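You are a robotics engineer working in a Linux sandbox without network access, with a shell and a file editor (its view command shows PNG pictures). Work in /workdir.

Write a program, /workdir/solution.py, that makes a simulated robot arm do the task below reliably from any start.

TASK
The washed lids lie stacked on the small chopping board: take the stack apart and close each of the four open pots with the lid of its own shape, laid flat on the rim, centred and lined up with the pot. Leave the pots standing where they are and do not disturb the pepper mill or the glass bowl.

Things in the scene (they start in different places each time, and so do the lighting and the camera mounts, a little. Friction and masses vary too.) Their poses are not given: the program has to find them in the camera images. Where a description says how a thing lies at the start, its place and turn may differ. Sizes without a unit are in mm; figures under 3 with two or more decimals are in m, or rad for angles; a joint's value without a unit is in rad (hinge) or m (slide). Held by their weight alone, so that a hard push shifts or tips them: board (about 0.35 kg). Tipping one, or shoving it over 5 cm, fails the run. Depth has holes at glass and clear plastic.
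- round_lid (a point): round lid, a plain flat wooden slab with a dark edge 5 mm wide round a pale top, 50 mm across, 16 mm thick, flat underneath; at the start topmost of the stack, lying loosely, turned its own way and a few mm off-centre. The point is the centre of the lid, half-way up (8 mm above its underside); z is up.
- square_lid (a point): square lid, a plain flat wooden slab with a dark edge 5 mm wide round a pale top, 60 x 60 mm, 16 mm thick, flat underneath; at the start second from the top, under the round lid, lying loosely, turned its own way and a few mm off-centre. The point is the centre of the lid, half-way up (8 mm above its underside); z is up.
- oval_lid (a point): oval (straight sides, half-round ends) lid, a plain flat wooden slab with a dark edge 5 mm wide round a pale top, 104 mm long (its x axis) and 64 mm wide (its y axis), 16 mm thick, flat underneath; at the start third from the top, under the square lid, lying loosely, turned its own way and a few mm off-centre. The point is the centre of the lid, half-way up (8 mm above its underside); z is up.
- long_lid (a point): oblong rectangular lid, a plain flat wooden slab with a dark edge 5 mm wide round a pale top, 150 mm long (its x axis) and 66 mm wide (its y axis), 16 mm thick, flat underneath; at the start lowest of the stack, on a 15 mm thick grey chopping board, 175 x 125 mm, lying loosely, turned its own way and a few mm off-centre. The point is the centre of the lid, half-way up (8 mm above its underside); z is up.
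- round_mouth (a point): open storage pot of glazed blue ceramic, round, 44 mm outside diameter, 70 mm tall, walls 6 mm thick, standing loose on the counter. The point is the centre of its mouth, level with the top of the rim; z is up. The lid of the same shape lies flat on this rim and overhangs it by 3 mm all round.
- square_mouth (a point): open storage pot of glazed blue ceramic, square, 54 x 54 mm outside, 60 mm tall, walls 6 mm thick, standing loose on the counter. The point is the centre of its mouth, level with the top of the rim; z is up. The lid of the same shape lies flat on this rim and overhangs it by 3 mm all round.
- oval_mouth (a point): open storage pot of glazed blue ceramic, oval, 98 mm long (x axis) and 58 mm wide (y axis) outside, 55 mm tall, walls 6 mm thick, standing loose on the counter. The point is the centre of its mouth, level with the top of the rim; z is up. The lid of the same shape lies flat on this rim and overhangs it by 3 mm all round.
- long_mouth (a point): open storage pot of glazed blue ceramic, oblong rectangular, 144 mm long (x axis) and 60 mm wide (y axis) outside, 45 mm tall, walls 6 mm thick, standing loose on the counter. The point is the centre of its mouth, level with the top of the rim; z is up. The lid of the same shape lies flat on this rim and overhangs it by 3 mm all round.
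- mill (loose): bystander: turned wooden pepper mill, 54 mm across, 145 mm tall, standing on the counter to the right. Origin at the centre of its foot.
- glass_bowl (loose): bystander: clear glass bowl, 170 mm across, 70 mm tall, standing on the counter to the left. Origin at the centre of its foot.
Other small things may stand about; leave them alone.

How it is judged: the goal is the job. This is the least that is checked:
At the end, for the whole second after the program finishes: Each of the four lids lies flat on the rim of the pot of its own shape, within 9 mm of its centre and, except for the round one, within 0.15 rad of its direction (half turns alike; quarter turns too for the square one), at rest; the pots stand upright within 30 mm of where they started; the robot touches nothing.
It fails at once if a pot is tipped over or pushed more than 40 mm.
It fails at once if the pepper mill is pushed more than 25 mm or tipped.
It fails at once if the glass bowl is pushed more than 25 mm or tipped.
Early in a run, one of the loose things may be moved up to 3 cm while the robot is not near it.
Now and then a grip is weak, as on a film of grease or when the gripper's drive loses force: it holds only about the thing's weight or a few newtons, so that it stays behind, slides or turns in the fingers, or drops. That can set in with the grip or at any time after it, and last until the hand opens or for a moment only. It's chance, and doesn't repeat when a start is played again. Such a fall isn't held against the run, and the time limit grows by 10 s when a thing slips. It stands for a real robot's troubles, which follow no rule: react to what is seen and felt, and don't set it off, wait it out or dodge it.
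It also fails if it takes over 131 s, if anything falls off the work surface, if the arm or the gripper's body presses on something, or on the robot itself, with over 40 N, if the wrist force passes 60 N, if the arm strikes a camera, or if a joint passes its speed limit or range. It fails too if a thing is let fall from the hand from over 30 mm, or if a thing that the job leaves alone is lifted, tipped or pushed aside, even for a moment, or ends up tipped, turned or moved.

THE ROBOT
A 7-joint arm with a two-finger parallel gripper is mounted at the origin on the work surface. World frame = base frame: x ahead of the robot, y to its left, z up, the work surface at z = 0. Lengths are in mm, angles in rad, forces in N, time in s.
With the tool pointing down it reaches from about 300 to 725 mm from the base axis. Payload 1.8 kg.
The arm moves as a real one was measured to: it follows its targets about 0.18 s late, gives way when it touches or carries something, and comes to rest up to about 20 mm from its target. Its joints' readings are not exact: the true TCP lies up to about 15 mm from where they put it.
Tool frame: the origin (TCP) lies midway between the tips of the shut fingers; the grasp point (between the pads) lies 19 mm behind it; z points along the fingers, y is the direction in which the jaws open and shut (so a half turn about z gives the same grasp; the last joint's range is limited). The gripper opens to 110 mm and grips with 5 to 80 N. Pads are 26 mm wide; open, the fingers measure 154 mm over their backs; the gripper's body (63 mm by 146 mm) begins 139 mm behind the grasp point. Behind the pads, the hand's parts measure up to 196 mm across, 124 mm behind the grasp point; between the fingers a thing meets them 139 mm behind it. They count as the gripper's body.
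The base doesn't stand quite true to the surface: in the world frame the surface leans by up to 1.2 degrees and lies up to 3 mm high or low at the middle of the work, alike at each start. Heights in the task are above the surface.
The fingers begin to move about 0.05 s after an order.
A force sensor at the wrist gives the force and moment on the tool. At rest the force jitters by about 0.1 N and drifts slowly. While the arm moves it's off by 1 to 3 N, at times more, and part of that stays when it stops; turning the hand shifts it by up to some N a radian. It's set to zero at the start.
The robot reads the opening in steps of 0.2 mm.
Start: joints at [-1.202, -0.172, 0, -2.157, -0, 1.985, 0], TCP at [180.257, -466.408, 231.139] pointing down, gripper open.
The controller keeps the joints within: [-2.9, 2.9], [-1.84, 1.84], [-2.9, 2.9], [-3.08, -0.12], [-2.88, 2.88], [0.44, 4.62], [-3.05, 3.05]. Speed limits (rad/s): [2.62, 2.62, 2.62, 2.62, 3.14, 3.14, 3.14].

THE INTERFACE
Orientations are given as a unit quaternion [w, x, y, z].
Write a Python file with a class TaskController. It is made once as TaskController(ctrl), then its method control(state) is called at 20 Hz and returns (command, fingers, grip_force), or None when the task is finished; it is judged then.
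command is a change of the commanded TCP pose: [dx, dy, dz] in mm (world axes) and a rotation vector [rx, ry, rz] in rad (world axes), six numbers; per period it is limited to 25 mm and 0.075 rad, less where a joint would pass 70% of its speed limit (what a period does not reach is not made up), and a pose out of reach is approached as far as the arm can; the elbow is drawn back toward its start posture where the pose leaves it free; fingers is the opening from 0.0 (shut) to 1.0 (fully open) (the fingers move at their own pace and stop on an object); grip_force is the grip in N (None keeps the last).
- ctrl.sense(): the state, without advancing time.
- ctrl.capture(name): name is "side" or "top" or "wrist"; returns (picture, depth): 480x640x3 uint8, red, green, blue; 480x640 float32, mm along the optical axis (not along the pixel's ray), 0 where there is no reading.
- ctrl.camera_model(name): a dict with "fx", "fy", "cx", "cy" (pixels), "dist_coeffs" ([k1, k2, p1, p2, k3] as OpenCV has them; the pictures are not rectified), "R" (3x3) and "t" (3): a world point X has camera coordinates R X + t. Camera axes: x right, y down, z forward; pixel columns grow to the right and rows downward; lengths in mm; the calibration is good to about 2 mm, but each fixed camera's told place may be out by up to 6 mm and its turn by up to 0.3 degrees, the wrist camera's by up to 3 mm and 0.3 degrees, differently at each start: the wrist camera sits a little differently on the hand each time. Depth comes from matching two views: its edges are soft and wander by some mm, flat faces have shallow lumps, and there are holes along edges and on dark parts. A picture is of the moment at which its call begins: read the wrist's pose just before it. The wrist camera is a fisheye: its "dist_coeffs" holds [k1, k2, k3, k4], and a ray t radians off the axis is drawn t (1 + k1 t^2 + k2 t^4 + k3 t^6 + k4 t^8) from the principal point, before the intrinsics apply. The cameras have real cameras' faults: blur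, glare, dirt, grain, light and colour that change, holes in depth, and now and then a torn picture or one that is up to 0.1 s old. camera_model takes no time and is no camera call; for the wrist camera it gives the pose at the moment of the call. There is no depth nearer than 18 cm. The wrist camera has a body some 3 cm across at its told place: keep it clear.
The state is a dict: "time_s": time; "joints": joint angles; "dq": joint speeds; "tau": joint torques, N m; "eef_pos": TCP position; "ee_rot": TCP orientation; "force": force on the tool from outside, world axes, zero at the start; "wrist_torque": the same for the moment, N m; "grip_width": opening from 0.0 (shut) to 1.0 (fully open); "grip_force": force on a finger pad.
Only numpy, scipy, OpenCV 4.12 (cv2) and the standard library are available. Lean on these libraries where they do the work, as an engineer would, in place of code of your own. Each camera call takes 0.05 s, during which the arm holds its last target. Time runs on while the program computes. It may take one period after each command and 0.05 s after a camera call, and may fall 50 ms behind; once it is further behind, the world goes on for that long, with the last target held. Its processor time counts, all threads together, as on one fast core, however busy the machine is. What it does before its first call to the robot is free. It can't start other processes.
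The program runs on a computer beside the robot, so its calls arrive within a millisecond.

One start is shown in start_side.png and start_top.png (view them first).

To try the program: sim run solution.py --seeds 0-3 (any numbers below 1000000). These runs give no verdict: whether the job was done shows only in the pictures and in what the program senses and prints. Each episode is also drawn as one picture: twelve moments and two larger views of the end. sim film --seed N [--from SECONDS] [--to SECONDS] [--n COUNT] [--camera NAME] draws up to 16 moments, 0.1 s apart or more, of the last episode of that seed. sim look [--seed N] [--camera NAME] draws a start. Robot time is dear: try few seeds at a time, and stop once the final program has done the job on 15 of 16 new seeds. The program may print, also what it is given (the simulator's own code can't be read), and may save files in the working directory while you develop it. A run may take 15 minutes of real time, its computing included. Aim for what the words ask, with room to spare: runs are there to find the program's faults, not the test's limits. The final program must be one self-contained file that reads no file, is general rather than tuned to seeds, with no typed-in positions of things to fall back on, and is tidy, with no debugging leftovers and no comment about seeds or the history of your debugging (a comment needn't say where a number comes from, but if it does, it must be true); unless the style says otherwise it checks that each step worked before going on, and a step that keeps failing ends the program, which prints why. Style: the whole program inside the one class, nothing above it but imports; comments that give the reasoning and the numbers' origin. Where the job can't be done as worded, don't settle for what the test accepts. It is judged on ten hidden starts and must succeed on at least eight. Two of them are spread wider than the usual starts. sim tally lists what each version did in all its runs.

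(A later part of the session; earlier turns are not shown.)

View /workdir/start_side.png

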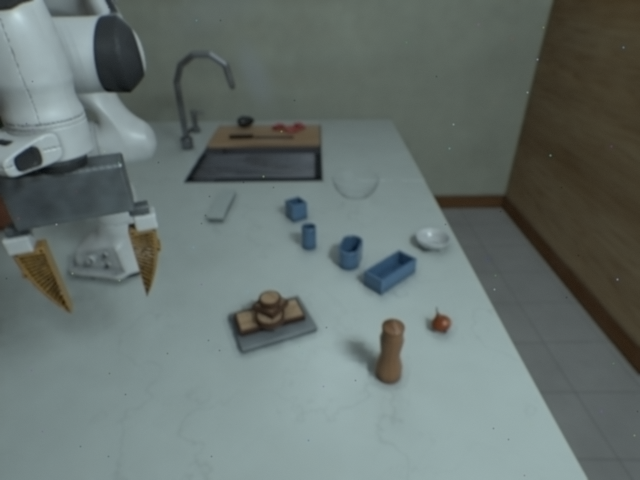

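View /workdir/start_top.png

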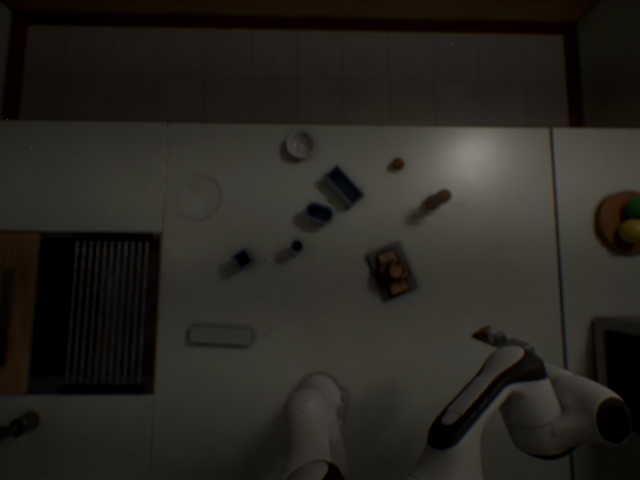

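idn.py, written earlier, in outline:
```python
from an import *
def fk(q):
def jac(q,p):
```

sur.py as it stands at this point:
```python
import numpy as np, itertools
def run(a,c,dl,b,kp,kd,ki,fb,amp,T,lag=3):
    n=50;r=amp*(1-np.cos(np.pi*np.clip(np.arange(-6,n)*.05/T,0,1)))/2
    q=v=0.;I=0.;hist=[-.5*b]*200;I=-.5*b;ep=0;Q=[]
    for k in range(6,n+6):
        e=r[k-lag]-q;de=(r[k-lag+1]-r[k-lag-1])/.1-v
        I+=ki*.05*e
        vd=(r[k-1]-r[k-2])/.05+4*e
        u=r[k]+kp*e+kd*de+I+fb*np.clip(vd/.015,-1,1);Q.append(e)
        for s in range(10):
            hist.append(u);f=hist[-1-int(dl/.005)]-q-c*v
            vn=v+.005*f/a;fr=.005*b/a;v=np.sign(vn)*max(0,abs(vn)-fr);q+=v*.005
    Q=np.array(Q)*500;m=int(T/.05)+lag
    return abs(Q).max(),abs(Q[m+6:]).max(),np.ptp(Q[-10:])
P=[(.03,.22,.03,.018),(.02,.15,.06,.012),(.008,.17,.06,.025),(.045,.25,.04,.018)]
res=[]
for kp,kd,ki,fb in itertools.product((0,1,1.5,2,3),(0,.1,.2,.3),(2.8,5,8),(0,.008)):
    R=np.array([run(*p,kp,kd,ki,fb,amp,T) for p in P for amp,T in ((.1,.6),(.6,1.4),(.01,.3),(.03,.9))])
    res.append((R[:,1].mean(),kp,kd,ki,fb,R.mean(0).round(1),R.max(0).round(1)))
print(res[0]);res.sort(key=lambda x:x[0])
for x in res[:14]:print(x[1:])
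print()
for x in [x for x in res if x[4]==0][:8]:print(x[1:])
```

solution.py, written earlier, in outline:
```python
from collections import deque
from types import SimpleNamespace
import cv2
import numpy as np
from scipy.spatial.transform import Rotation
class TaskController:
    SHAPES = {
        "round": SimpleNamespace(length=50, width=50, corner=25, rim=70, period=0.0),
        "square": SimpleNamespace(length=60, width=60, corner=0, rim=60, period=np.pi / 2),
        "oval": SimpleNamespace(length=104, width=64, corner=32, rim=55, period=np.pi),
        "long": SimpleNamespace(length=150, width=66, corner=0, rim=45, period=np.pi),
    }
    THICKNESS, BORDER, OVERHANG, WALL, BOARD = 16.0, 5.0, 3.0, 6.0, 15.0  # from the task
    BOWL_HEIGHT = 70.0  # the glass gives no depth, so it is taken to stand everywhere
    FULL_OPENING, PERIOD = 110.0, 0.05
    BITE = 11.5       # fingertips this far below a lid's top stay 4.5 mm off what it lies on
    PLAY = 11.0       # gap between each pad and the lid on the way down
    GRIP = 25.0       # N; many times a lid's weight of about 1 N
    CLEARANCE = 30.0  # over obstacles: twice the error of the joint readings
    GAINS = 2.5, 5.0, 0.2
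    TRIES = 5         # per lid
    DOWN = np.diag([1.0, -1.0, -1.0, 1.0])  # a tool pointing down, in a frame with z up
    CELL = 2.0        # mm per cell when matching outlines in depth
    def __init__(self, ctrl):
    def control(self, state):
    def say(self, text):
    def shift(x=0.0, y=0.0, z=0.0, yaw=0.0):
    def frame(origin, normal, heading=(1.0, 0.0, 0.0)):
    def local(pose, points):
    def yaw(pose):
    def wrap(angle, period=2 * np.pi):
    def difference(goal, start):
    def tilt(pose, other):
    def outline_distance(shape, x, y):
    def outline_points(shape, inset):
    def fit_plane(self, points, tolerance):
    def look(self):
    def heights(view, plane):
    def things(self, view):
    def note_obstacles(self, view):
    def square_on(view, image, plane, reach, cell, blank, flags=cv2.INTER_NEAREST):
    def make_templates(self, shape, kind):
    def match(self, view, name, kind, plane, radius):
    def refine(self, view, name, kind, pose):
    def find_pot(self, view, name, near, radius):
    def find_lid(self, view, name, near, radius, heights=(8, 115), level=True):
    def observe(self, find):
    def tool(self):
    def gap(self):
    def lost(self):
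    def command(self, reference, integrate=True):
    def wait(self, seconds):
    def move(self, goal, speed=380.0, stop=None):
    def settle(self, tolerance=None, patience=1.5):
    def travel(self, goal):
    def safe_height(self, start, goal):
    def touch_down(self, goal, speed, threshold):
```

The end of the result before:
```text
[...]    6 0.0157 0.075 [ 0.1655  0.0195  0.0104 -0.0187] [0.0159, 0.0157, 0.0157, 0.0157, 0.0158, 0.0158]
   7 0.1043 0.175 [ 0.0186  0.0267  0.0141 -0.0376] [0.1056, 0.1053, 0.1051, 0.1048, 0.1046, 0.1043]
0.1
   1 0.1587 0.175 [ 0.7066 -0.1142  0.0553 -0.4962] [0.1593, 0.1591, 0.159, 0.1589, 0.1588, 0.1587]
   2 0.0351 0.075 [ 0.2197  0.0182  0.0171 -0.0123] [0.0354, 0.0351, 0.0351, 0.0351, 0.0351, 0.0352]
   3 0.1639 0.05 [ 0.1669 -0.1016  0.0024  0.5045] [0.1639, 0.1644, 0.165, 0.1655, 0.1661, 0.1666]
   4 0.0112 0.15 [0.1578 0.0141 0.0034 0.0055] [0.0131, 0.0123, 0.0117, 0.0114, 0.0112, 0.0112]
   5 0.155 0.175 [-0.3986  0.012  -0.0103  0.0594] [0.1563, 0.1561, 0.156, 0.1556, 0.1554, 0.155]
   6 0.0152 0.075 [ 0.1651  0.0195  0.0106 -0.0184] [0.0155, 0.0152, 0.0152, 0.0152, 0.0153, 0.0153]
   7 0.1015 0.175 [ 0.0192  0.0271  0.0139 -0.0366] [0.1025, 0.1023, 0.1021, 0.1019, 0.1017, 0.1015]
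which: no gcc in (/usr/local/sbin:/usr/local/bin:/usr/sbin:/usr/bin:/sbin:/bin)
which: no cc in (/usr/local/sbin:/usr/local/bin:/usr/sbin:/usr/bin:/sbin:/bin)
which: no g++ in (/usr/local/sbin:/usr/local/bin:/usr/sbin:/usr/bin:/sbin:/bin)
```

```bash
cd /workdir; cat > idn5.py <<'E'
from idn import *
o=np.load('o5234.npy');tt,q,qc,dq,tau=o[:,0],o[:,1:8],o[:,8:15],o[:,15:22],o[:,22:]
ok=np.ones(len(tt),bool)
for i in np.where(np.diff(tt)>.051)[0]: ok[max(0,i-1):i+5]=False
dd=np.gradient(dq,tt,axis=0)
for d in (.075,.1,.125,.15):
  e=np.array([np.interp(tt-d,tt,qc[:,j]) for j in range(7)]).T-q
  for j,oth in ((1,[3,5]),(3,[1,5]),(5,[1,3])):
    mv=(abs(dq[:,j])>.01)&ok
    A=np.c_[dq[:,j],np.sign(dq[:,j]),dd[:,j],np.ones(len(tt))]
    B=np.c_[A,e[:,oth],dq[:,oth],dd[:,oth]]
    Cc=np.c_[B,q[:,[1,3,5]]-q[:,[1,3,5]].mean(0),tt/80]
    r=[]
    for X in (A,B,Cc):
        cc=np.linalg.lstsq(X[mv],e[mv,j],rcond=None)[0];r.append(float((e[:,j]-X@cc)[mv].std().round(4)))
    print(d,j+1,r,cc.round(3))
d=.125;e=np.array([np.interp(tt-d,tt,qc[:,j]) for j in range(7)]).T-q
im=np.full((5*300,1600,3),255,'u1')
for n,j in enumerate((1,3,5,4,6)):
    y0=150+300*n
    for y in (-.04,-.02,0,.02,.04): cv2.line(im,(0,y0-int(y*2500)),(1600,y0-int(y*2500)),(200,200,200))
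    f=e[:,j]-.14*dq[:,j]-.008*dd[:,j]
    for i in range(len(tt)): cv2.circle(im,(int(tt[i]*20),int(y0-np.clip(f[i]*2500,-148,148))),2,(0,0,255) if dq[i,j]>.01 else (255,0,0) if dq[i,j]<-.01 else (0,200,0),-1)
cv2.imwrite('a.png',im)
E
python3 idn5.py
```

View /workdir/a.png

```text
0.075 2 [0.0108, 0.0046, 0.0045] [ 0.152  0.007  0.018 -0.005  0.757  0.351 -0.106 -0.05  -0.011 -0.003 -0.029  0.031  0.034 -0.003]
0.075 4 [0.0124, 0.0045, 0.0044] [ 0.148  0.002  0.014  0.002  0.739 -0.511 -0.097  0.066 -0.011  0.005  0.012 -0.015 -0.017  0.004]
0.075 6 [0.0095, 0.0034, 0.0034] [ 0.144  0.013  0.008 -0.003  0.595 -0.776 -0.097  0.119 -0.005  0.007  0.03  -0.03  -0.031  0.   ]
0.1 2 [0.0102, 0.0043, 0.0042] [ 0.139  0.007  0.016 -0.005  0.721  0.315 -0.092 -0.044 -0.009 -0.003 -0.024  0.026  0.029 -0.003]
0.1 4 [0.0118, 0.0043, 0.0042] [ 0.135  0.003  0.011  0.003  0.734 -0.484 -0.087  0.057 -0.009  0.005  0.008 -0.011 -0.013  0.004]
0.1 6 [0.0092, 0.0032, 0.0032] [ 0.128  0.013  0.006 -0.003  0.575 -0.753 -0.086  0.103 -0.003  0.005  0.026 -0.027 -0.027  0.   ]
0.125 2 [0.0098, 0.0041, 0.004] [ 0.123  0.007  0.014 -0.005  0.711  0.309 -0.08  -0.041 -0.008 -0.003 -0.019  0.021  0.023 -0.003]
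0.125 4 [0.0115, 0.0042, 0.0041] [ 0.118  0.003  0.009  0.003  0.735 -0.471 -0.076  0.049 -0.008  0.004  0.005 -0.007 -0.009  0.004]
0.125 6 [0.0089, 0.003, 0.003] [ 0.108  0.013  0.004 -0.003  0.57  -0.746 -0.076  0.089 -0.002  0.003  0.023 -0.023 -0.023  0.   ]
0.15 2 [0.0097, 0.004, 0.0039] [ 0.107  0.007  0.012 -0.005  0.723  0.326 -0.071 -0.04  -0.007 -0.004 -0.013  0.014  0.015 -0.003]
0.15 4 [0.0113, 0.0041, 0.004] [ 0.101  0.003  0.007  0.003  0.739 -0.465 -0.065  0.043 -0.007  0.004  0.001 -0.003 -0.004  0.004]
0.15 6 [0.0089, 0.0029, 0.0029] [ 0.089  0.013  0.002 -0.003  0.577 -0.749 -0.067  0.076 -0.001  0.002  0.02  -0.02  -0.019 -0.   ]
```

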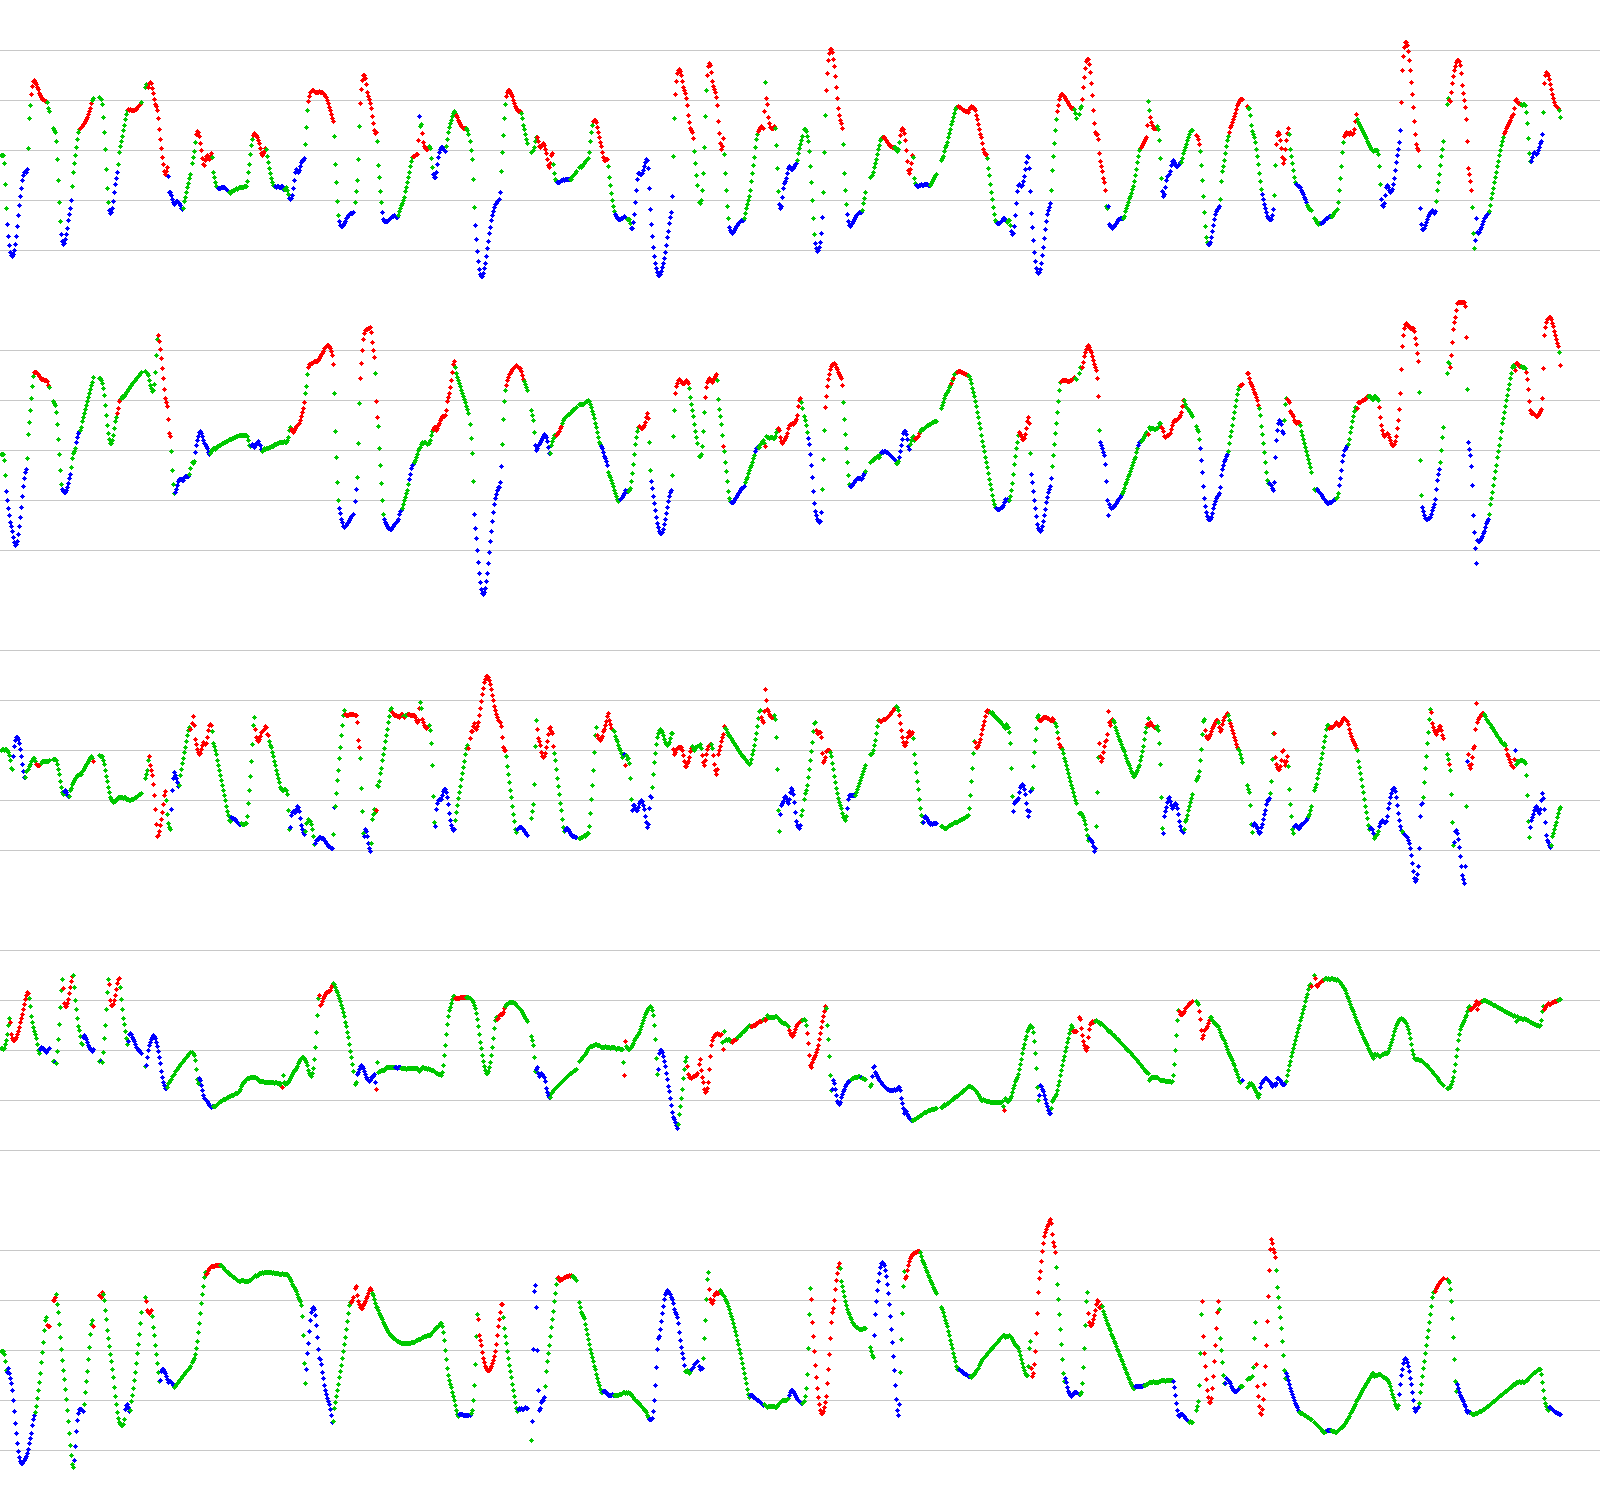

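```bash
cd /workdir; cat > idn6.py <<'E'
from idn import *
from scipy.optimize import least_squares
MS=[4.97,.65,3.23,3.59,1.23,1.67,.74+1.0]
CM=np.array([[0,0,-.05],[0,-.03,0],[.028,.039,-.067],[-.053,.104,.027],[-.012,.041,-.038],[.06,-.014,-.01],[0,0,.125]])
IN=[.02,.015,.03,.025,.02,.004,.008]
def dyn(q):
    F=fk(q);Z=np.array([f[:3,2] for f in F]);O=np.array([f[:3,3] for f in F])/1000;M=np.zeros((7,7))
    for i,f in enumerate(F):
        p=O[i]+f[:3,:3]@CM[i];Jv=np.cross(Z,p-O);Jw=Z.copy();Jv[i+1:]=0;Jw[i+1:]=0;M+=MS[i]*Jv@Jv.T+IN[i]*Jw@Jw.T
    return M,np.cross(Z,O[6]+.107*Z[6]-O).T,Z.T,np.cross(Z,Z[6]).T
if __name__=='__main__':
  o=np.load('o5234.npy');tt,q,qc,dq,tau=o[:,0],o[:,1:8],o[:,8:15],o[:,15:22],o[:,22:]
  ok=np.ones(len(tt),bool)
  for i in np.where(np.diff(tt)>.051)[0]: ok[max(0,i-1):i+5]=False
  dd=np.gradient(dq,tt,axis=0);M,Jv,Jw,Jz=map(np.array,zip(*[dyn(x) for x in q]))
  mv=lambda A,v:np.einsum('njk,nk->nj',A,v)
  Kq=np.array([40,30,50,25,35,25,10.]);Dq=np.array([4,6,5,5,3,2,1.])
  def fr(p):
    d=p[0];e=np.array([np.interp(tt-d,tt,qc[:,j]) for j in range(7)]).T-q
    J=Jv+p[5]*Jz;L=J.transpose(0,2,1)@J;R=Jw.transpose(0,2,1)@Jw
    return mv(p[1]*L+p[2]*R,e)+Kq*e-mv(p[3]*L+p[4]*R,dq)-p[6]*Dq*dq-p[7]*mv(M,dd)-p[8]*dd
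  def res(p,show=False):
    f=fr(p);out=[]
    for j in (range(7) if show else (1,3,4,5,6)):
        m=ok&(abs(dq[:,j])>.01);A=np.c_[np.sign(dq[m,j]),np.ones(m.sum())];c=np.linalg.lstsq(A,f[m,j],rcond=None)[0];out.append(f[m,j]-A@c)
        if show: print(j+1,c.round(2),out[-1].std().round(2))
    return np.concatenate(out)
  for p0 in ([.1,750,15,37,2,0,1,1,.1],[.1,400,15,37,2,0,1,1,.1]):
    res(np.array(p0),True)
    for free in ([0,3,4,5,6,7,8],[0,1,2,3,4,5,6,7,8]):
      p=np.array(p0,float)
      def g(x): p[free]=x;return res(p)
      r=least_squares(g,p[free],x_scale=np.array([.05,300,10,20,1,.1,1,1,.1])[free],loss='soft_l1',f_scale=.3);g(r.x);print(p.round(3));res(p,True)
    if p0[1]==750: f=fr(np.array(p0))
  im=np.full((7*220,1600,3),255,'u1')
  for j in range(7):
    y0=110+220*j
    for y in (-2,-1,0,1,2): cv2.line(im,(0,y0-y*35),(1600,y0-y*35),(200,200,200))
    for i in range(len(tt)): cv2.circle(im,(int(tt[i]*20),int(y0-np.clip(f[i,j]*35,-108,108))),2,(0,0,255) if dq[i,j]>.01 else (255,0,0) if dq[i,j]<-.01 else (0,200,0),-1)
  cv2.imwrite('a.png',im)
E
python3 idn6.py
```

View /workdir/a.png

```text
1 [1.7  0.03] 3.2
2 [ 2.85 -1.74] 1.8
3 [1.77 1.29] 3.48
4 [2.65 1.72] 1.61
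5 [0.89 0.08] 0.59
6 [0.29 0.13] 0.52
7 [0.59 0.06] 0.14
[  0.124 750.     15.     78.001   1.766  -0.027   1.014   1.769  -0.   ]
1 [-0.09  0.17] 0.82
2 [ 1.74 -1.73] 0.71
3 [-0.4   0.39] 0.82
4 [1.49 1.5 ] 0.55
5 [ 0.66 -0.04] 0.36
6 [0.48 0.05] 0.15
7 [0.5  0.04] 0.07
[  0.141 142.225   4.691   4.417   0.549   0.008   0.886   0.407   0.064]
1 [-0.06  0.  ] 0.55
2 [ 0.7  -0.46] 0.23
3 [0.01 0.31] 0.86
4 [0.67 0.38] 0.22
5 [0.58 0.  ] 0.35
6 [ 0.53 -0.2 ] 0.14
7 [0.3  0.03] 0.12
1 [0.3  0.07] 0.8
2 [ 1.36 -1.01] 0.49
3 [0.26 0.52] 1.18
4 [1.23 0.91] 0.46
5 [ 0.77 -0.01] 0.4
6 [ 0.62 -0.08] 0.11
7 [0.59 0.06] 0.14
[  0.123 400.     15.     36.018   1.825  -0.007   0.996   1.055   0.052]
1 [-0.04  0.09] 0.53
2 [ 1.14 -1.01] 0.4
3 [-0.13  0.37] 0.78
4 [1.   0.86] 0.3
5 [ 0.69 -0.02] 0.37
6 [ 0.57 -0.09] 0.11
7 [0.5  0.04] 0.07
[  0.141 142.207   4.689   4.415   0.549   0.008   0.886   0.407   0.064]
1 [-0.06  0.  ] 0.55
2 [ 0.7  -0.46] 0.23
3 [0.01 0.31] 0.86
4 [0.67 0.38] 0.22
5 [0.58 0.  ] 0.35
6 [ 0.53 -0.2 ] 0.14
7 [0.3  0.03] 0.12
```

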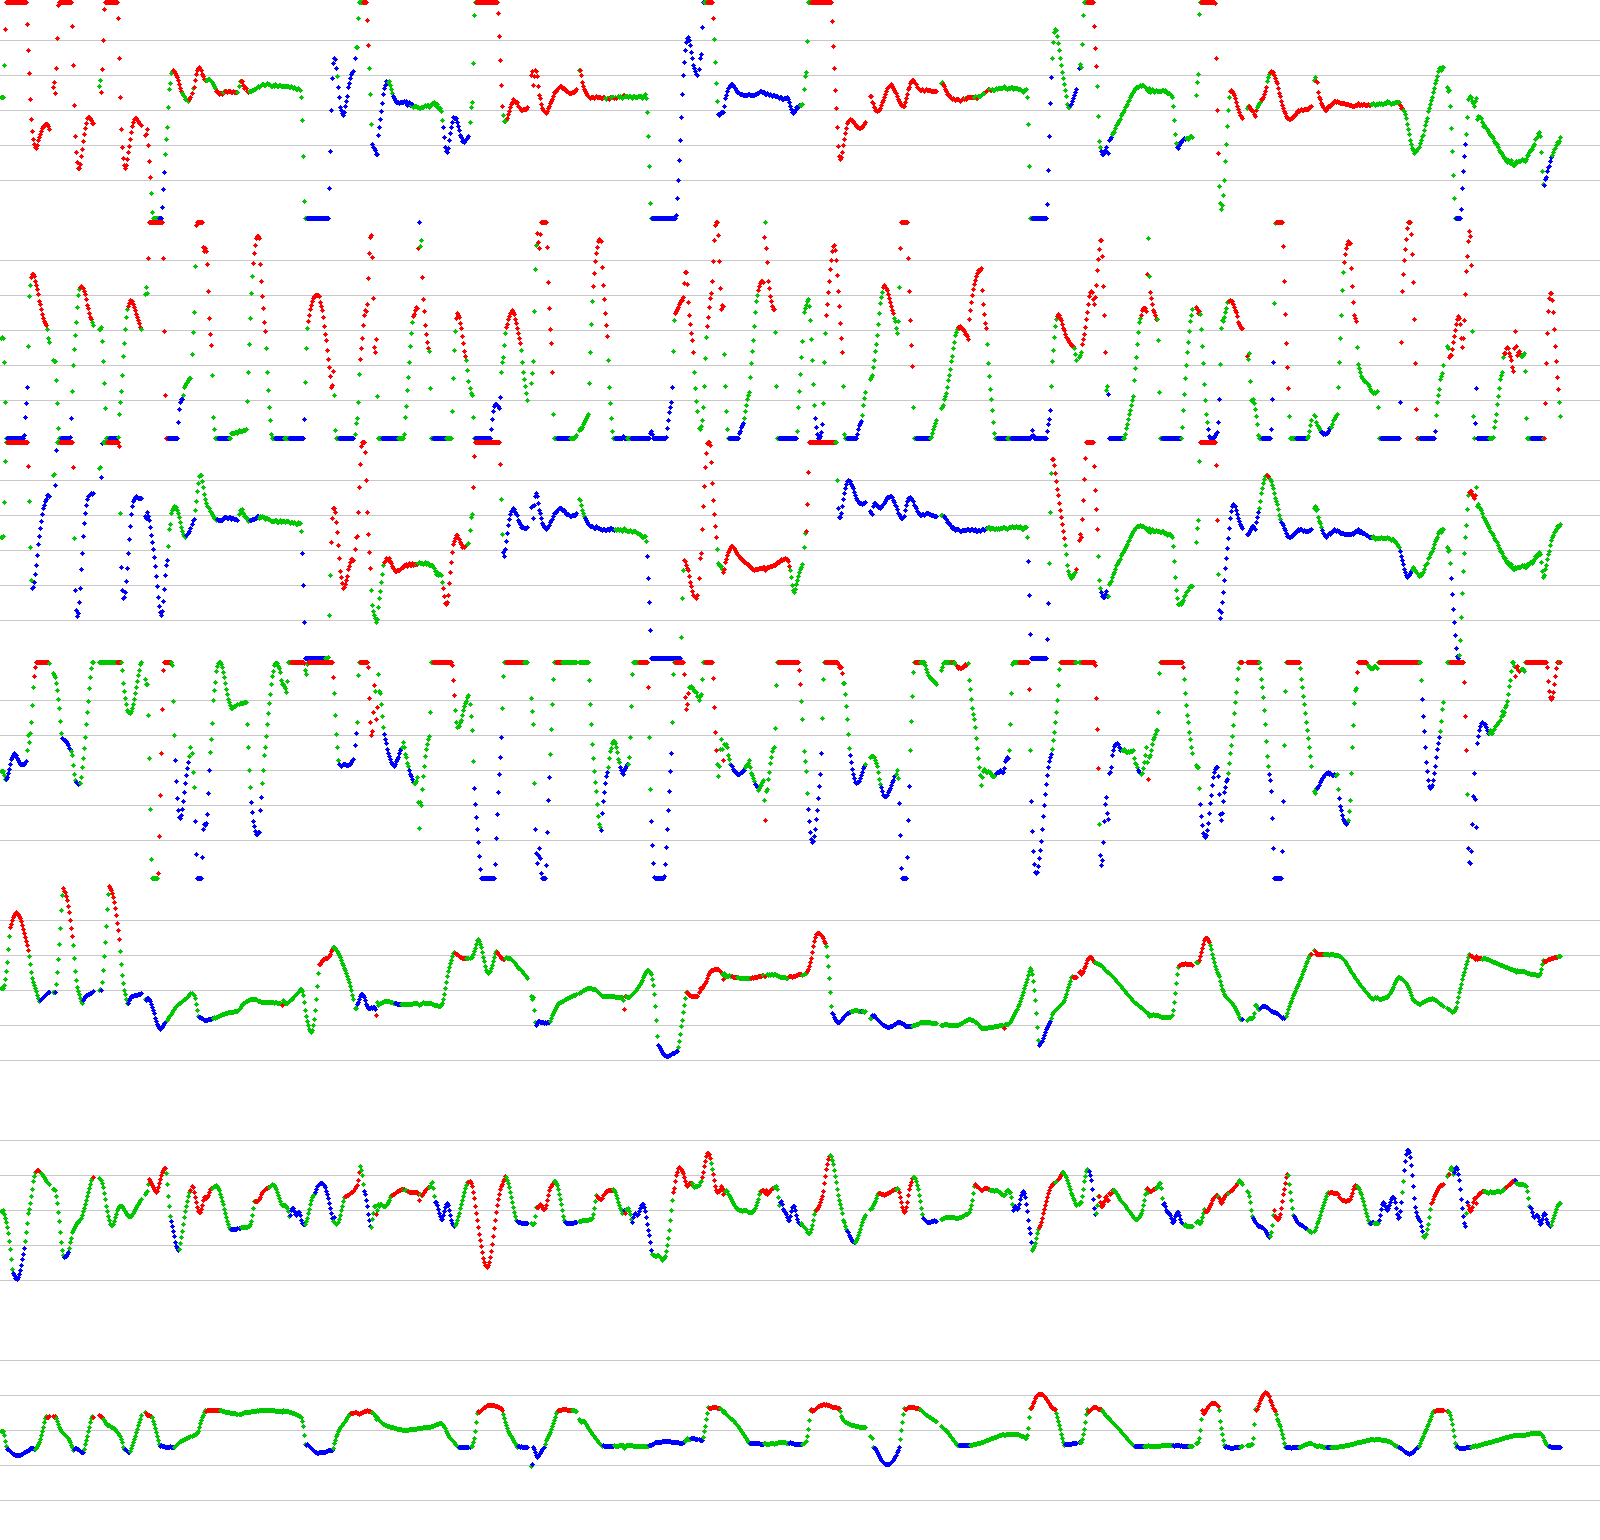

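```bash
cd /workdir; cat > sur.py <<'E'
import numpy as np
from scipy.spatial.transform import Rotation as Ro
from solution import TaskController as T
from idn6 import MS,CM,IN
np.set_printoptions(suppress=True,linewidth=200)
DH=[(0,333,0),(0,0,-1),(0,316,1),(82.5,0,1),(-82.5,384,-1),(0,0,1),(88,0,1)]
def fk(q):
    M=np.eye(4);F=[]
    for (a,d,al),th in zip(DH,q):
        c,s=np.cos(th),np.sin(th);ca,sa=1-abs(al),al
        M=M@np.array([[c,-s,0,a],[s*ca,c*ca,-sa,-sa*d],[s*sa,c*sa,ca,ca*d],[0,0,0,1]]);F.append(M)
    return np.array(F)
X=T.shift(z=348.3);Kq=np.array([40,30,50,25,35,25,10.]);Dq=np.array([4,6,5,5,3,2,1.])
def jac(F,p): return np.vstack([np.cross(F[:,:3,2],p-F[:,:3,3]).T,F[:,:3,2].T])
class Arm:
    def __init__(s,fs=1.,delay=.1,rng=None):
        s.q0=np.array([-1.202,-0.172,0,-2.157,0,1.985,0]);s.q=s.q0.copy();s.qc=s.q.copy();s.v=np.zeros(7);s.cmd=fk(s.q)[-1]@X;s.t=0
        s.f=np.array([.6,1.14,.6,1.0,.6,.57,.5])*fs;s.n=round(delay/.005);s.h=[s.qc]*(s.n+1);s.floor=-1e9;s.F=0
    def camera_model(s,n): return dict(fx=419,fy=419,cx=320,cy=240,dist_coeffs=[0,0,0,0])
    def sense(s):
        P=fk(s.q)[-1]@X
        return dict(time_s=s.t,joints=s.q.copy(),dq=s.v.copy(),eef_pos=P[:3,3],ee_rot=Ro.from_matrix(P[:3,:3]).as_quat(scalar_first=True),force=np.array([0,0,s.F]),grip_width=1,grip_force=25)
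    def step(s,m):
        m=np.array(m);m[:3]*=min(1,25/(1e-9+np.linalg.norm(m[:3])));m[3:]*=min(1,.075/(1e-9+np.linalg.norm(m[3:])))
        s.cmd=s.cmd.copy();s.cmd[:3,3]+=m[:3];s.cmd[:3,:3]=Ro.from_rotvec(m[3:]).as_matrix()@s.cmd[:3,:3];old=s.qc
        for i in range(2):
            F=fk(s.qc);P=F[-1]@X;J=jac(F,P[:3,3]);Ji=np.linalg.pinv(J);n=np.eye(7)-Ji@J
            s.qc=s.qc+Ji@T.difference(s.cmd,P)+(i==0)*.04*n[2]*(-s.qc[2])
        F=fk(s.q);M=np.eye(7)*.05
        for i in range(7):
            J=jac(F,F[i,:3,3]+F[i,:3,:3]@CM[i]*1000);J[:,i+1:]=0;M+=1.05*(MS[i]*J[:3].T@J[:3]/1e6+IN[i]*J[3:].T@J[3:])
        J=jac(F,(F[-1]@[0,0,107,1])[:3]);J[:3]/=1000;L=J[:3].T@J[:3];R=J[3:].T@J[3:]
        K=400*L+15*R+np.diag(Kq);D=37*L+2*R+np.diag(Dq);A=M+.005*D;P=F[-1]@X;Jz=jac(F,P[:3,3])[2]/1000;q1=s.q.copy()
        for k in range(10):
            s.h.append(old+(s.qc-old)*(k+1)/10)
            s.F=max(0,s.floor-P[2,3]-1000*Jz@(s.q-q1))*10
            b=M@s.v+.005*(K@(s.h[-1-s.n]-s.q)+J[2]*-2+Jz*s.F);v=s.v
            for it in range(6):
                for j in range(7):
                    r=b[j]-A[j]@v+A[j,j]*v[j];v[j]=np.sign(r)*max(0,abs(r)-.005*s.f[j])/A[j,j]
            s.q=s.q+.005*v
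        s.t+=.05
if __name__=='__main__':
    import pickle
    for n,a,b in (('5234',0,7.4),('1972',0,3)):
      L=pickle.load(open('d/r%s.pk'%n,'rb'))['log']
      for d in (.075,.1,.125):
        arm=Arm(delay=d);E=[]
        for st,ref,r,ph in L[:-1]:
            while arm.t<st['time_s']-.026: arm.step(np.zeros(6))
            if st['time_s']>(20 if n=='5234' else 2.2):break
            E.append(arm.sense()['eef_pos']-st['eef_pos']);arm.step(r[0])
        print(n,d,np.std(E,0).round(1),np.mean(E,0).round(1))
E
OMP_NUM_THREADS=1 python3 sur.py
```

```text
5234 0.075 [0.8 1.2 0.8] [-0.8 -1.   1.1]
5234 0.1 [2.  2.7 1.8] [-1.5 -1.4  1.2]
5234 0.125 [3.6 5.7 3.2] [-2.1 -1.9  1.4]
1972 0.075 [1.2 1.4 0.6] [-1.2  0.5  0.4]
1972 0.1 [3.1 2.7 1.8] [-4.4 -4.   0.1]
1972 0.125 [5.8 6.1 3.3] [-7.5 -8.5 -0.3]
```

```bash
cd /workdir; cat > tune.py <<'E'
from sur import *
from collections import deque
import multiprocessing as mp, sys, itertools
FR=np.array([.6,1.14,.6,1.0,.6,.57,.5])
class C(T):
    def __init__(s,arm,p):
        s.p=p;s.state=arm.sense();s.trail=deque([s.tool()]*8,maxlen=8);s.error,s.integral,s.trim=np.zeros((3,6));s.opening=110;s.push=np.zeros(7);s.held=None
    def command(s,ref,integrate=True):
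        p=s.p;tr=s.trail;tool=s.tool()
        lag=p['lag'];i=int(lag);e=(1-lag+i)*s.difference(tr[-i],tool)+(lag-i)*s.difference(tr[-i-1],tool)
        adv=s.difference(ref,tr[-1]);acc=(adv-s.difference(tr[-1],tr[-2]))/.0025
        ec=np.clip(e,-np.r_[[p['cl']]*3,[p['cl']/300]*3],np.r_[[p['cl']]*3,[p['cl']/300]*3])
        s.integral+=p['ki']*.05*ec
        trim=p['kp']*e+s.integral+p['ka']*acc*[1,1,1,.5,.5,.5]
        if p['ff']:
            F=fk(s.state['joints']);J=jac(F,tool[:3,3]);Jf=jac(F,(F[-1]@[0,0,107,1])[:3]);Jf[:3]/=1000
            K=Jf.T@np.diag([400]*3+[15]*3)@Jf+np.diag(Kq)
            w=np.linalg.pinv(J)@(adv/.05+p['lam']*e)
            if p['mem']: s.push=np.clip(s.push+w/p['w0'],-1,1)
            else: s.push=np.clip(w/p['w0'],-1,1)
            trim=trim+J@np.linalg.solve(K,p['ff']*FR*s.push)
        move=adv+trim-s.trim
        for part,l in ((move[:3],25.),(move[3:],.075)): part*=min(1,l/(np.linalg.norm(part)+1e-12))
        s.trim=s.trim+move-adv;tr.append(ref);return move,1,1
def trial(p,seed):
    rng=np.random.default_rng(seed);arm=Arm(rng.uniform(.75,1.25,7),rng.uniform(.065,.09));c=C(arm,p);out=[]
    def do(g):
        Z=[]
        for m in g: arm.step(m[0]);c.state=arm.sense();Z.append(c.state['eef_pos'])
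        return np.array(Z)
    for k in range(3):
        b=rng.uniform(-.5,.5);r=rng.uniform(430,690);g=T.shift(yaw=b)@T.shift(r,0,0,rng.uniform(-1.2,1.2))@T.DOWN
        up=lambda z,x=0:T.shift(z=z)@g@T.shift(x=x)
        Z=do(c.move(up(120,-70)));t0=arm.t;Z2=do(c.settle());ts=arm.t-t0;sag=120-np.vstack([Z[8:],Z2])[:,2].min()
        do(c.move(up(120)));Z=do(c.move(up(72),p['vs']));t0=arm.t;Z2=do(c.settle(1.5));t2=arm.t-t0;over=72-Z2[:,2].min()
        Z=do(c.touch_down(up(52),18,3));i=np.argmax(Z[:,2]<60);xy=np.linalg.norm(Z[i,:2]-g[:2,3]);ez=np.abs(do(c.wait(.4))[:,2]-52).max()
        rot=np.linalg.norm(c.difference(g,c.tool())[3:])*1000
        do(c.move(up(120)));out.append([ts,sag,over,t2,xy,ez,rot])
    return out
def ev(p):
    R=np.vstack([trial(p,s) for s in range(4)]);return p,R.mean(0).round(2),R.max(0).round(1)
B=dict(lag=3.5,ki=2.8,kp=0,ka=0,cl=99,ff=0,lam=0,w0=.02,mem=0,vs=380)
if __name__=='__main__':
    P=[{**B,**d} for d in eval(sys.argv[1])]
    print('ts sag over t2 xy ez rot')
    for p,a,b in mp.Pool(4).imap(ev,P): print({k:v for k,v in p.items() if v!=B[k]},a,b,flush=True)
E
export OMP_NUM_THREADS=1; time python3 tune.py "[{},dict(lag=4,ki=1.5),dict(lag=4,ki=2,kp=.4),dict(lag=4,ki=2,kp=.4,ka=.012,cl=4),dict(lag=4,ki=4,kp=.4,ka=.012,cl=3,vs=100)]+[dict(lag=4,ki=ki,kp=.3,ka=.012,cl=3,ff=ff,lam=lam,w0=w0,mem=mem) for ki in (1.5,) for ff in (.8,) for lam in (0,2,5) for w0,mem in ((.01,0),(.03,0),(.03,1),(.1,1))]"
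```

```text
ts sag over t2 xy ez rot
{} [ 0.87  5.98 12.54  1.5   3.04  1.22  1.03] [ 1.5  9.4 15.4  1.5  7.5  1.8  3.5]
{'lag': 4, 'ki': 1.5} [0.57 2.48 6.09 1.4  2.85 0.91 3.29] [ 1.5  5.9  7.3  1.5  3.4  1.7 12.9]
{'lag': 4, 'ki': 2, 'kp': 0.4} [0.59 3.53 7.41 1.35 2.23 0.92 1.19] [1.1 7.8 9.8 1.5 3.  1.4 3.6]
{'lag': 4, 'ki': 2, 'kp': 0.4, 'ka': 0.012, 'cl': 4} [0.49 2.64 4.16 1.36 1.91 0.41 2.78] [ 0.7  4.3  5.   1.5  2.4  0.9 10.6]
{'lag': 4, 'ki': 4, 'kp': 0.4, 'ka': 0.012, 'cl': 3, 'vs': 100} [0.49 2.62 3.75 1.41 2.09 0.87 0.77] [0.9 3.8 5.2 1.5 4.9 1.6 2.3]
{'lag': 4, 'ki': 1.5, 'kp': 0.3, 'ka': 0.012, 'cl': 3, 'ff': 0.8, 'w0': 0.01} [0.4  2.13 0.87 1.03 1.14 0.84 2.39] [0.6 3.6 2.3 1.5 2.1 1.7 8.5]
{'lag': 4, 'ki': 1.5, 'kp': 0.3, 'ka': 0.012, 'cl': 3, 'ff': 0.8, 'w0': 0.03} [0.41 2.27 0.92 1.11 1.14 0.89 1.88] [0.6 3.6 2.3 1.5 2.  1.3 3.9]
{'lag': 4, 'ki': 1.5, 'kp': 0.3, 'ka': 0.012, 'cl': 3, 'ff': 0.8, 'w0': 0.03, 'mem': 1} [0.49 1.75 4.32 1.5  1.73 1.38 2.44] [0.8 4.5 5.2 1.5 2.4 3.7 5.4]
{'lag': 4, 'ki': 1.5, 'kp': 0.3, 'ka': 0.012, 'cl': 3, 'ff': 0.8, 'w0': 0.1, 'mem': 1} [0.53 1.66 4.35 1.5  1.6  1.22 2.02] [0.9 4.5 5.  1.5 2.3 2.6 7.1]
{'lag': 4, 'ki': 1.5, 'kp': 0.3, 'ka': 0.012, 'cl': 3, 'ff': 0.8, 'lam': 2, 'w0': 0.01} [0.5  2.33 2.92 0.9  0.76 1.16 1.85] [1.5 4.  4.3 1.2 1.4 1.5 3.8]
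{'lag': 4, 'ki': 1.5, 'kp': 0.3, 'ka': 0.012, 'cl': 3, 'ff': 0.8, 'lam': 2, 'w0': 0.03} [0.4  2.37 2.19 1.22 1.02 1.56 2.48] [0.7 3.9 3.1 1.5 1.8 1.8 3.2]
{'lag': 4, 'ki': 1.5, 'kp': 0.3, 'ka': 0.012, 'cl': 3, 'ff': 0.8, 'lam': 2, 'w0': 0.03, 'mem': 1} [0.55 1.99 3.87 1.07 0.52 0.65 1.7 ] [1.5 3.7 4.9 1.5 0.9 0.9 6.3]
{'lag': 4, 'ki': 1.5, 'kp': 0.3, 'ka': 0.012, 'cl': 3, 'ff': 0.8, 'lam': 2, 'w0': 0.1, 'mem': 1} [0.5  1.87 4.09 1.28 0.48 0.69 1.47] [0.8 3.4 4.9 1.5 0.9 1.  4.7]
{'lag': 4, 'ki': 1.5, 'kp': 0.3, 'ka': 0.012, 'cl': 3, 'ff': 0.8, 'lam': 5, 'w0': 0.01} [0.55 2.22 3.36 1.05 1.02 0.89 1.77] [1.5 3.9 4.4 1.5 3.1 1.3 4.5]
{'lag': 4, 'ki': 1.5, 'kp': 0.3, 'ka': 0.012, 'cl': 3, 'ff': 0.8, 'lam': 5, 'w0': 0.03} [0.42 2.34 2.98 1.03 0.76 0.89 2.38] [0.7 3.9 4.3 1.5 2.1 1.8 3.6]
{'lag': 4, 'ki': 1.5, 'kp': 0.3, 'ka': 0.012, 'cl': 3, 'ff': 0.8, 'lam': 5, 'w0': 0.03, 'mem': 1} [0.49 2.   3.55 1.02 0.99 0.78 2.69] [1.5 3.4 4.8 1.5 2.9 1.4 7.1]
{'lag': 4, 'ki': 1.5, 'kp': 0.3, 'ka': 0.012, 'cl': 3, 'ff': 0.8, 'lam': 5, 'w0': 0.1, 'mem': 1} [0.5  1.9  3.71 1.05 0.62 0.72 1.7 ] [1.2 3.4 4.9 1.5 1.3 1.1 6.8]

real	0m20.777s
user	1m9.872s
sys	0m0.148s
```

```bash
cd /workdir; export OMP_NUM_THREADS=1; cat > tune2.py <<'E'
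from tune import *
rng=np.random.default_rng(0);ch=lambda *a:float(rng.choice(a))
P=[{**B,**dict(lag=ch(3,3.5,4,4.5,5),ki=ch(1,2,3,4),kp=ch(0,.3,.6),ka=ch(.006,.012,.02,.028),cl=ch(1.5,3))} for i in range(60)]
P+=[{**B,**dict(lag=ch(3.5,4,4.5),ki=ch(1,2,3),kp=ch(0,.3,.5),ka=ch(.006,.012,.02),cl=ch(1.5,3),ff=ch(.7,.85,1),lam=ch(0,1,2,4),w0=ch(.01,.02,.04),mem=0)} for i in range(120)]
R=mp.Pool(4).map(ev,P);w=np.array([2,.3,.6,2,1,1,.1])
for ff in (0,1):
    for p,a,b in sorted([r for r in R if bool(r[0]['ff'])==ff],key=lambda r:w@r[1]+.4*w@r[2])[:8]: print({k:v for k,v in p.items() if v!=B[k]},a,b)
E
time python3 tune2.py
```

```text
{'lag': 5.0, 'ki': 1.0, 'ka': 0.006, 'cl': 3.0} [0.47 3.64 0.03 1.2  1.42 0.86 3.37] [0.7 7.8 1.5 1.5 3.  1.5 7.2]
{'lag': 5.0, 'ki': 4.0, 'kp': 0.3, 'ka': 0.012, 'cl': 1.5} [0.5  2.4  2.05 1.25 1.91 0.9  1.74] [0.6 4.5 2.6 1.5 2.6 1.9 8.1]
{'lag': 5.0, 'ki': 3.0, 'kp': 0.6, 'ka': 0.006, 'cl': 3.0} [0.46 2.5  4.27 1.23 1.55 0.55 1.2 ] [0.7 5.4 5.3 1.5 2.2 1.1 4.2]
{'lag': 5.0, 'ki': 4.0, 'kp': 0.3, 'ka': 0.006, 'cl': 3.0} [0.49 2.57 3.46 1.29 1.43 1.03 0.8 ] [0.8 4.4 4.7 1.5 2.2 1.8 2. ]
{'lag': 4.5, 'ki': 3.0, 'kp': 0.3, 'ka': 0.012, 'cl': 3.0} [0.53 2.33 3.16 1.38 1.99 0.53 1.53] [0.8 3.6 4.1 1.5 2.6 1.4 7. ]
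{'lag': 4.5, 'ki': 4.0, 'kp': 0.3, 'ka': 0.02, 'cl': 3.0} [0.63 2.88 3.89 1.4  1.48 0.53 0.76] [0.9 5.  4.7 1.5 2.1 1.  1.7]
{'lag': 5.0, 'ki': 1.0, 'kp': 0.3, 'ka': 0.012, 'cl': 1.5} [0.5  2.79 1.37 1.17 0.75 2.16 4.81] [ 0.8  4.9  2.7  1.5  2.5  3.5 12.4]
{'lag': 4.5, 'ki': 1.0, 'ka': 0.012, 'cl': 3.0} [0.53 3.97 0.14 1.27 2.18 0.89 5.02] [ 0.9  8.4  1.6  1.5  4.2  1.4 16. ]
{'lag': 4.5, 'ki': 2.0, 'kp': 0.3, 'ka': 0.006, 'cl': 1.5, 'ff': 1.0, 'w0': 0.01} [ 0.38  2.09 -0.15  0.56  0.66  0.69  2.94] [0.6 4.2 1.2 1.  1.  1.  7.3]
{'lag': 4.5, 'ki': 2.0, 'ka': 0.006, 'cl': 1.5, 'ff': 1.0, 'lam': 1.0, 'w0': 0.01} [0.43 2.12 0.96 0.51 0.38 1.07 2.4 ] [0.9 3.8 2.2 0.7 0.9 1.4 4.4]
{'lag': 4.5, 'ki': 3.0, 'ka': 0.006, 'cl': 1.5, 'ff': 0.85, 'lam': 2.0, 'w0': 0.04} [0.45 2.41 0.7  0.59 0.62 1.04 3.19] [0.8 4.2 1.9 0.9 0.8 1.4 7.4]
{'lag': 4.5, 'ki': 1.0, 'kp': 0.3, 'ka': 0.006, 'cl': 3.0, 'ff': 0.85, 'w0': 0.01} [0.38 2.12 0.03 0.64 0.92 0.79 4.22] [0.6 4.1 1.4 1.4 1.9 1.1 7.6]
{'lag': 4.0, 'ki': 1.0, 'ka': 0.012, 'cl': 3.0, 'ff': 0.85, 'lam': 2.0, 'w0': 0.04} [ 0.47  2.37 -0.17  0.81  1.42  0.84  4.5 ] [0.7 4.4 0.6 1.5 1.8 1.5 5.9]
{'lag': 4.5, 'ki': 3.0, 'ka': 0.006, 'cl': 3.0, 'ff': 0.85, 'lam': 2.0, 'w0': 0.04} [0.45 2.2  1.6  0.79 0.58 0.59 2.8 ] [0.8 4.3 2.8 1.4 2.3 1.4 4.9]
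{'lag': 4.0, 'ki': 2.0, 'ka': 0.012, 'cl': 1.5, 'ff': 0.85, 'lam': 1.0} [0.45 2.27 0.32 0.84 1.33 0.77 3.01] [0.8 4.4 1.3 1.5 2.5 1.  6.2]
{'lag': 4.0, 'ki': 3.0, 'ka': 0.02, 'cl': 3.0, 'ff': 1.0, 'lam': 1.0, 'w0': 0.01} [0.49 2.43 2.24 1.15 0.35 0.48 1.93] [0.9 3.9 3.3 1.5 0.7 0.7 3.5]

real	3m8.951s
user	11m43.793s
sys	0m0.130s
```

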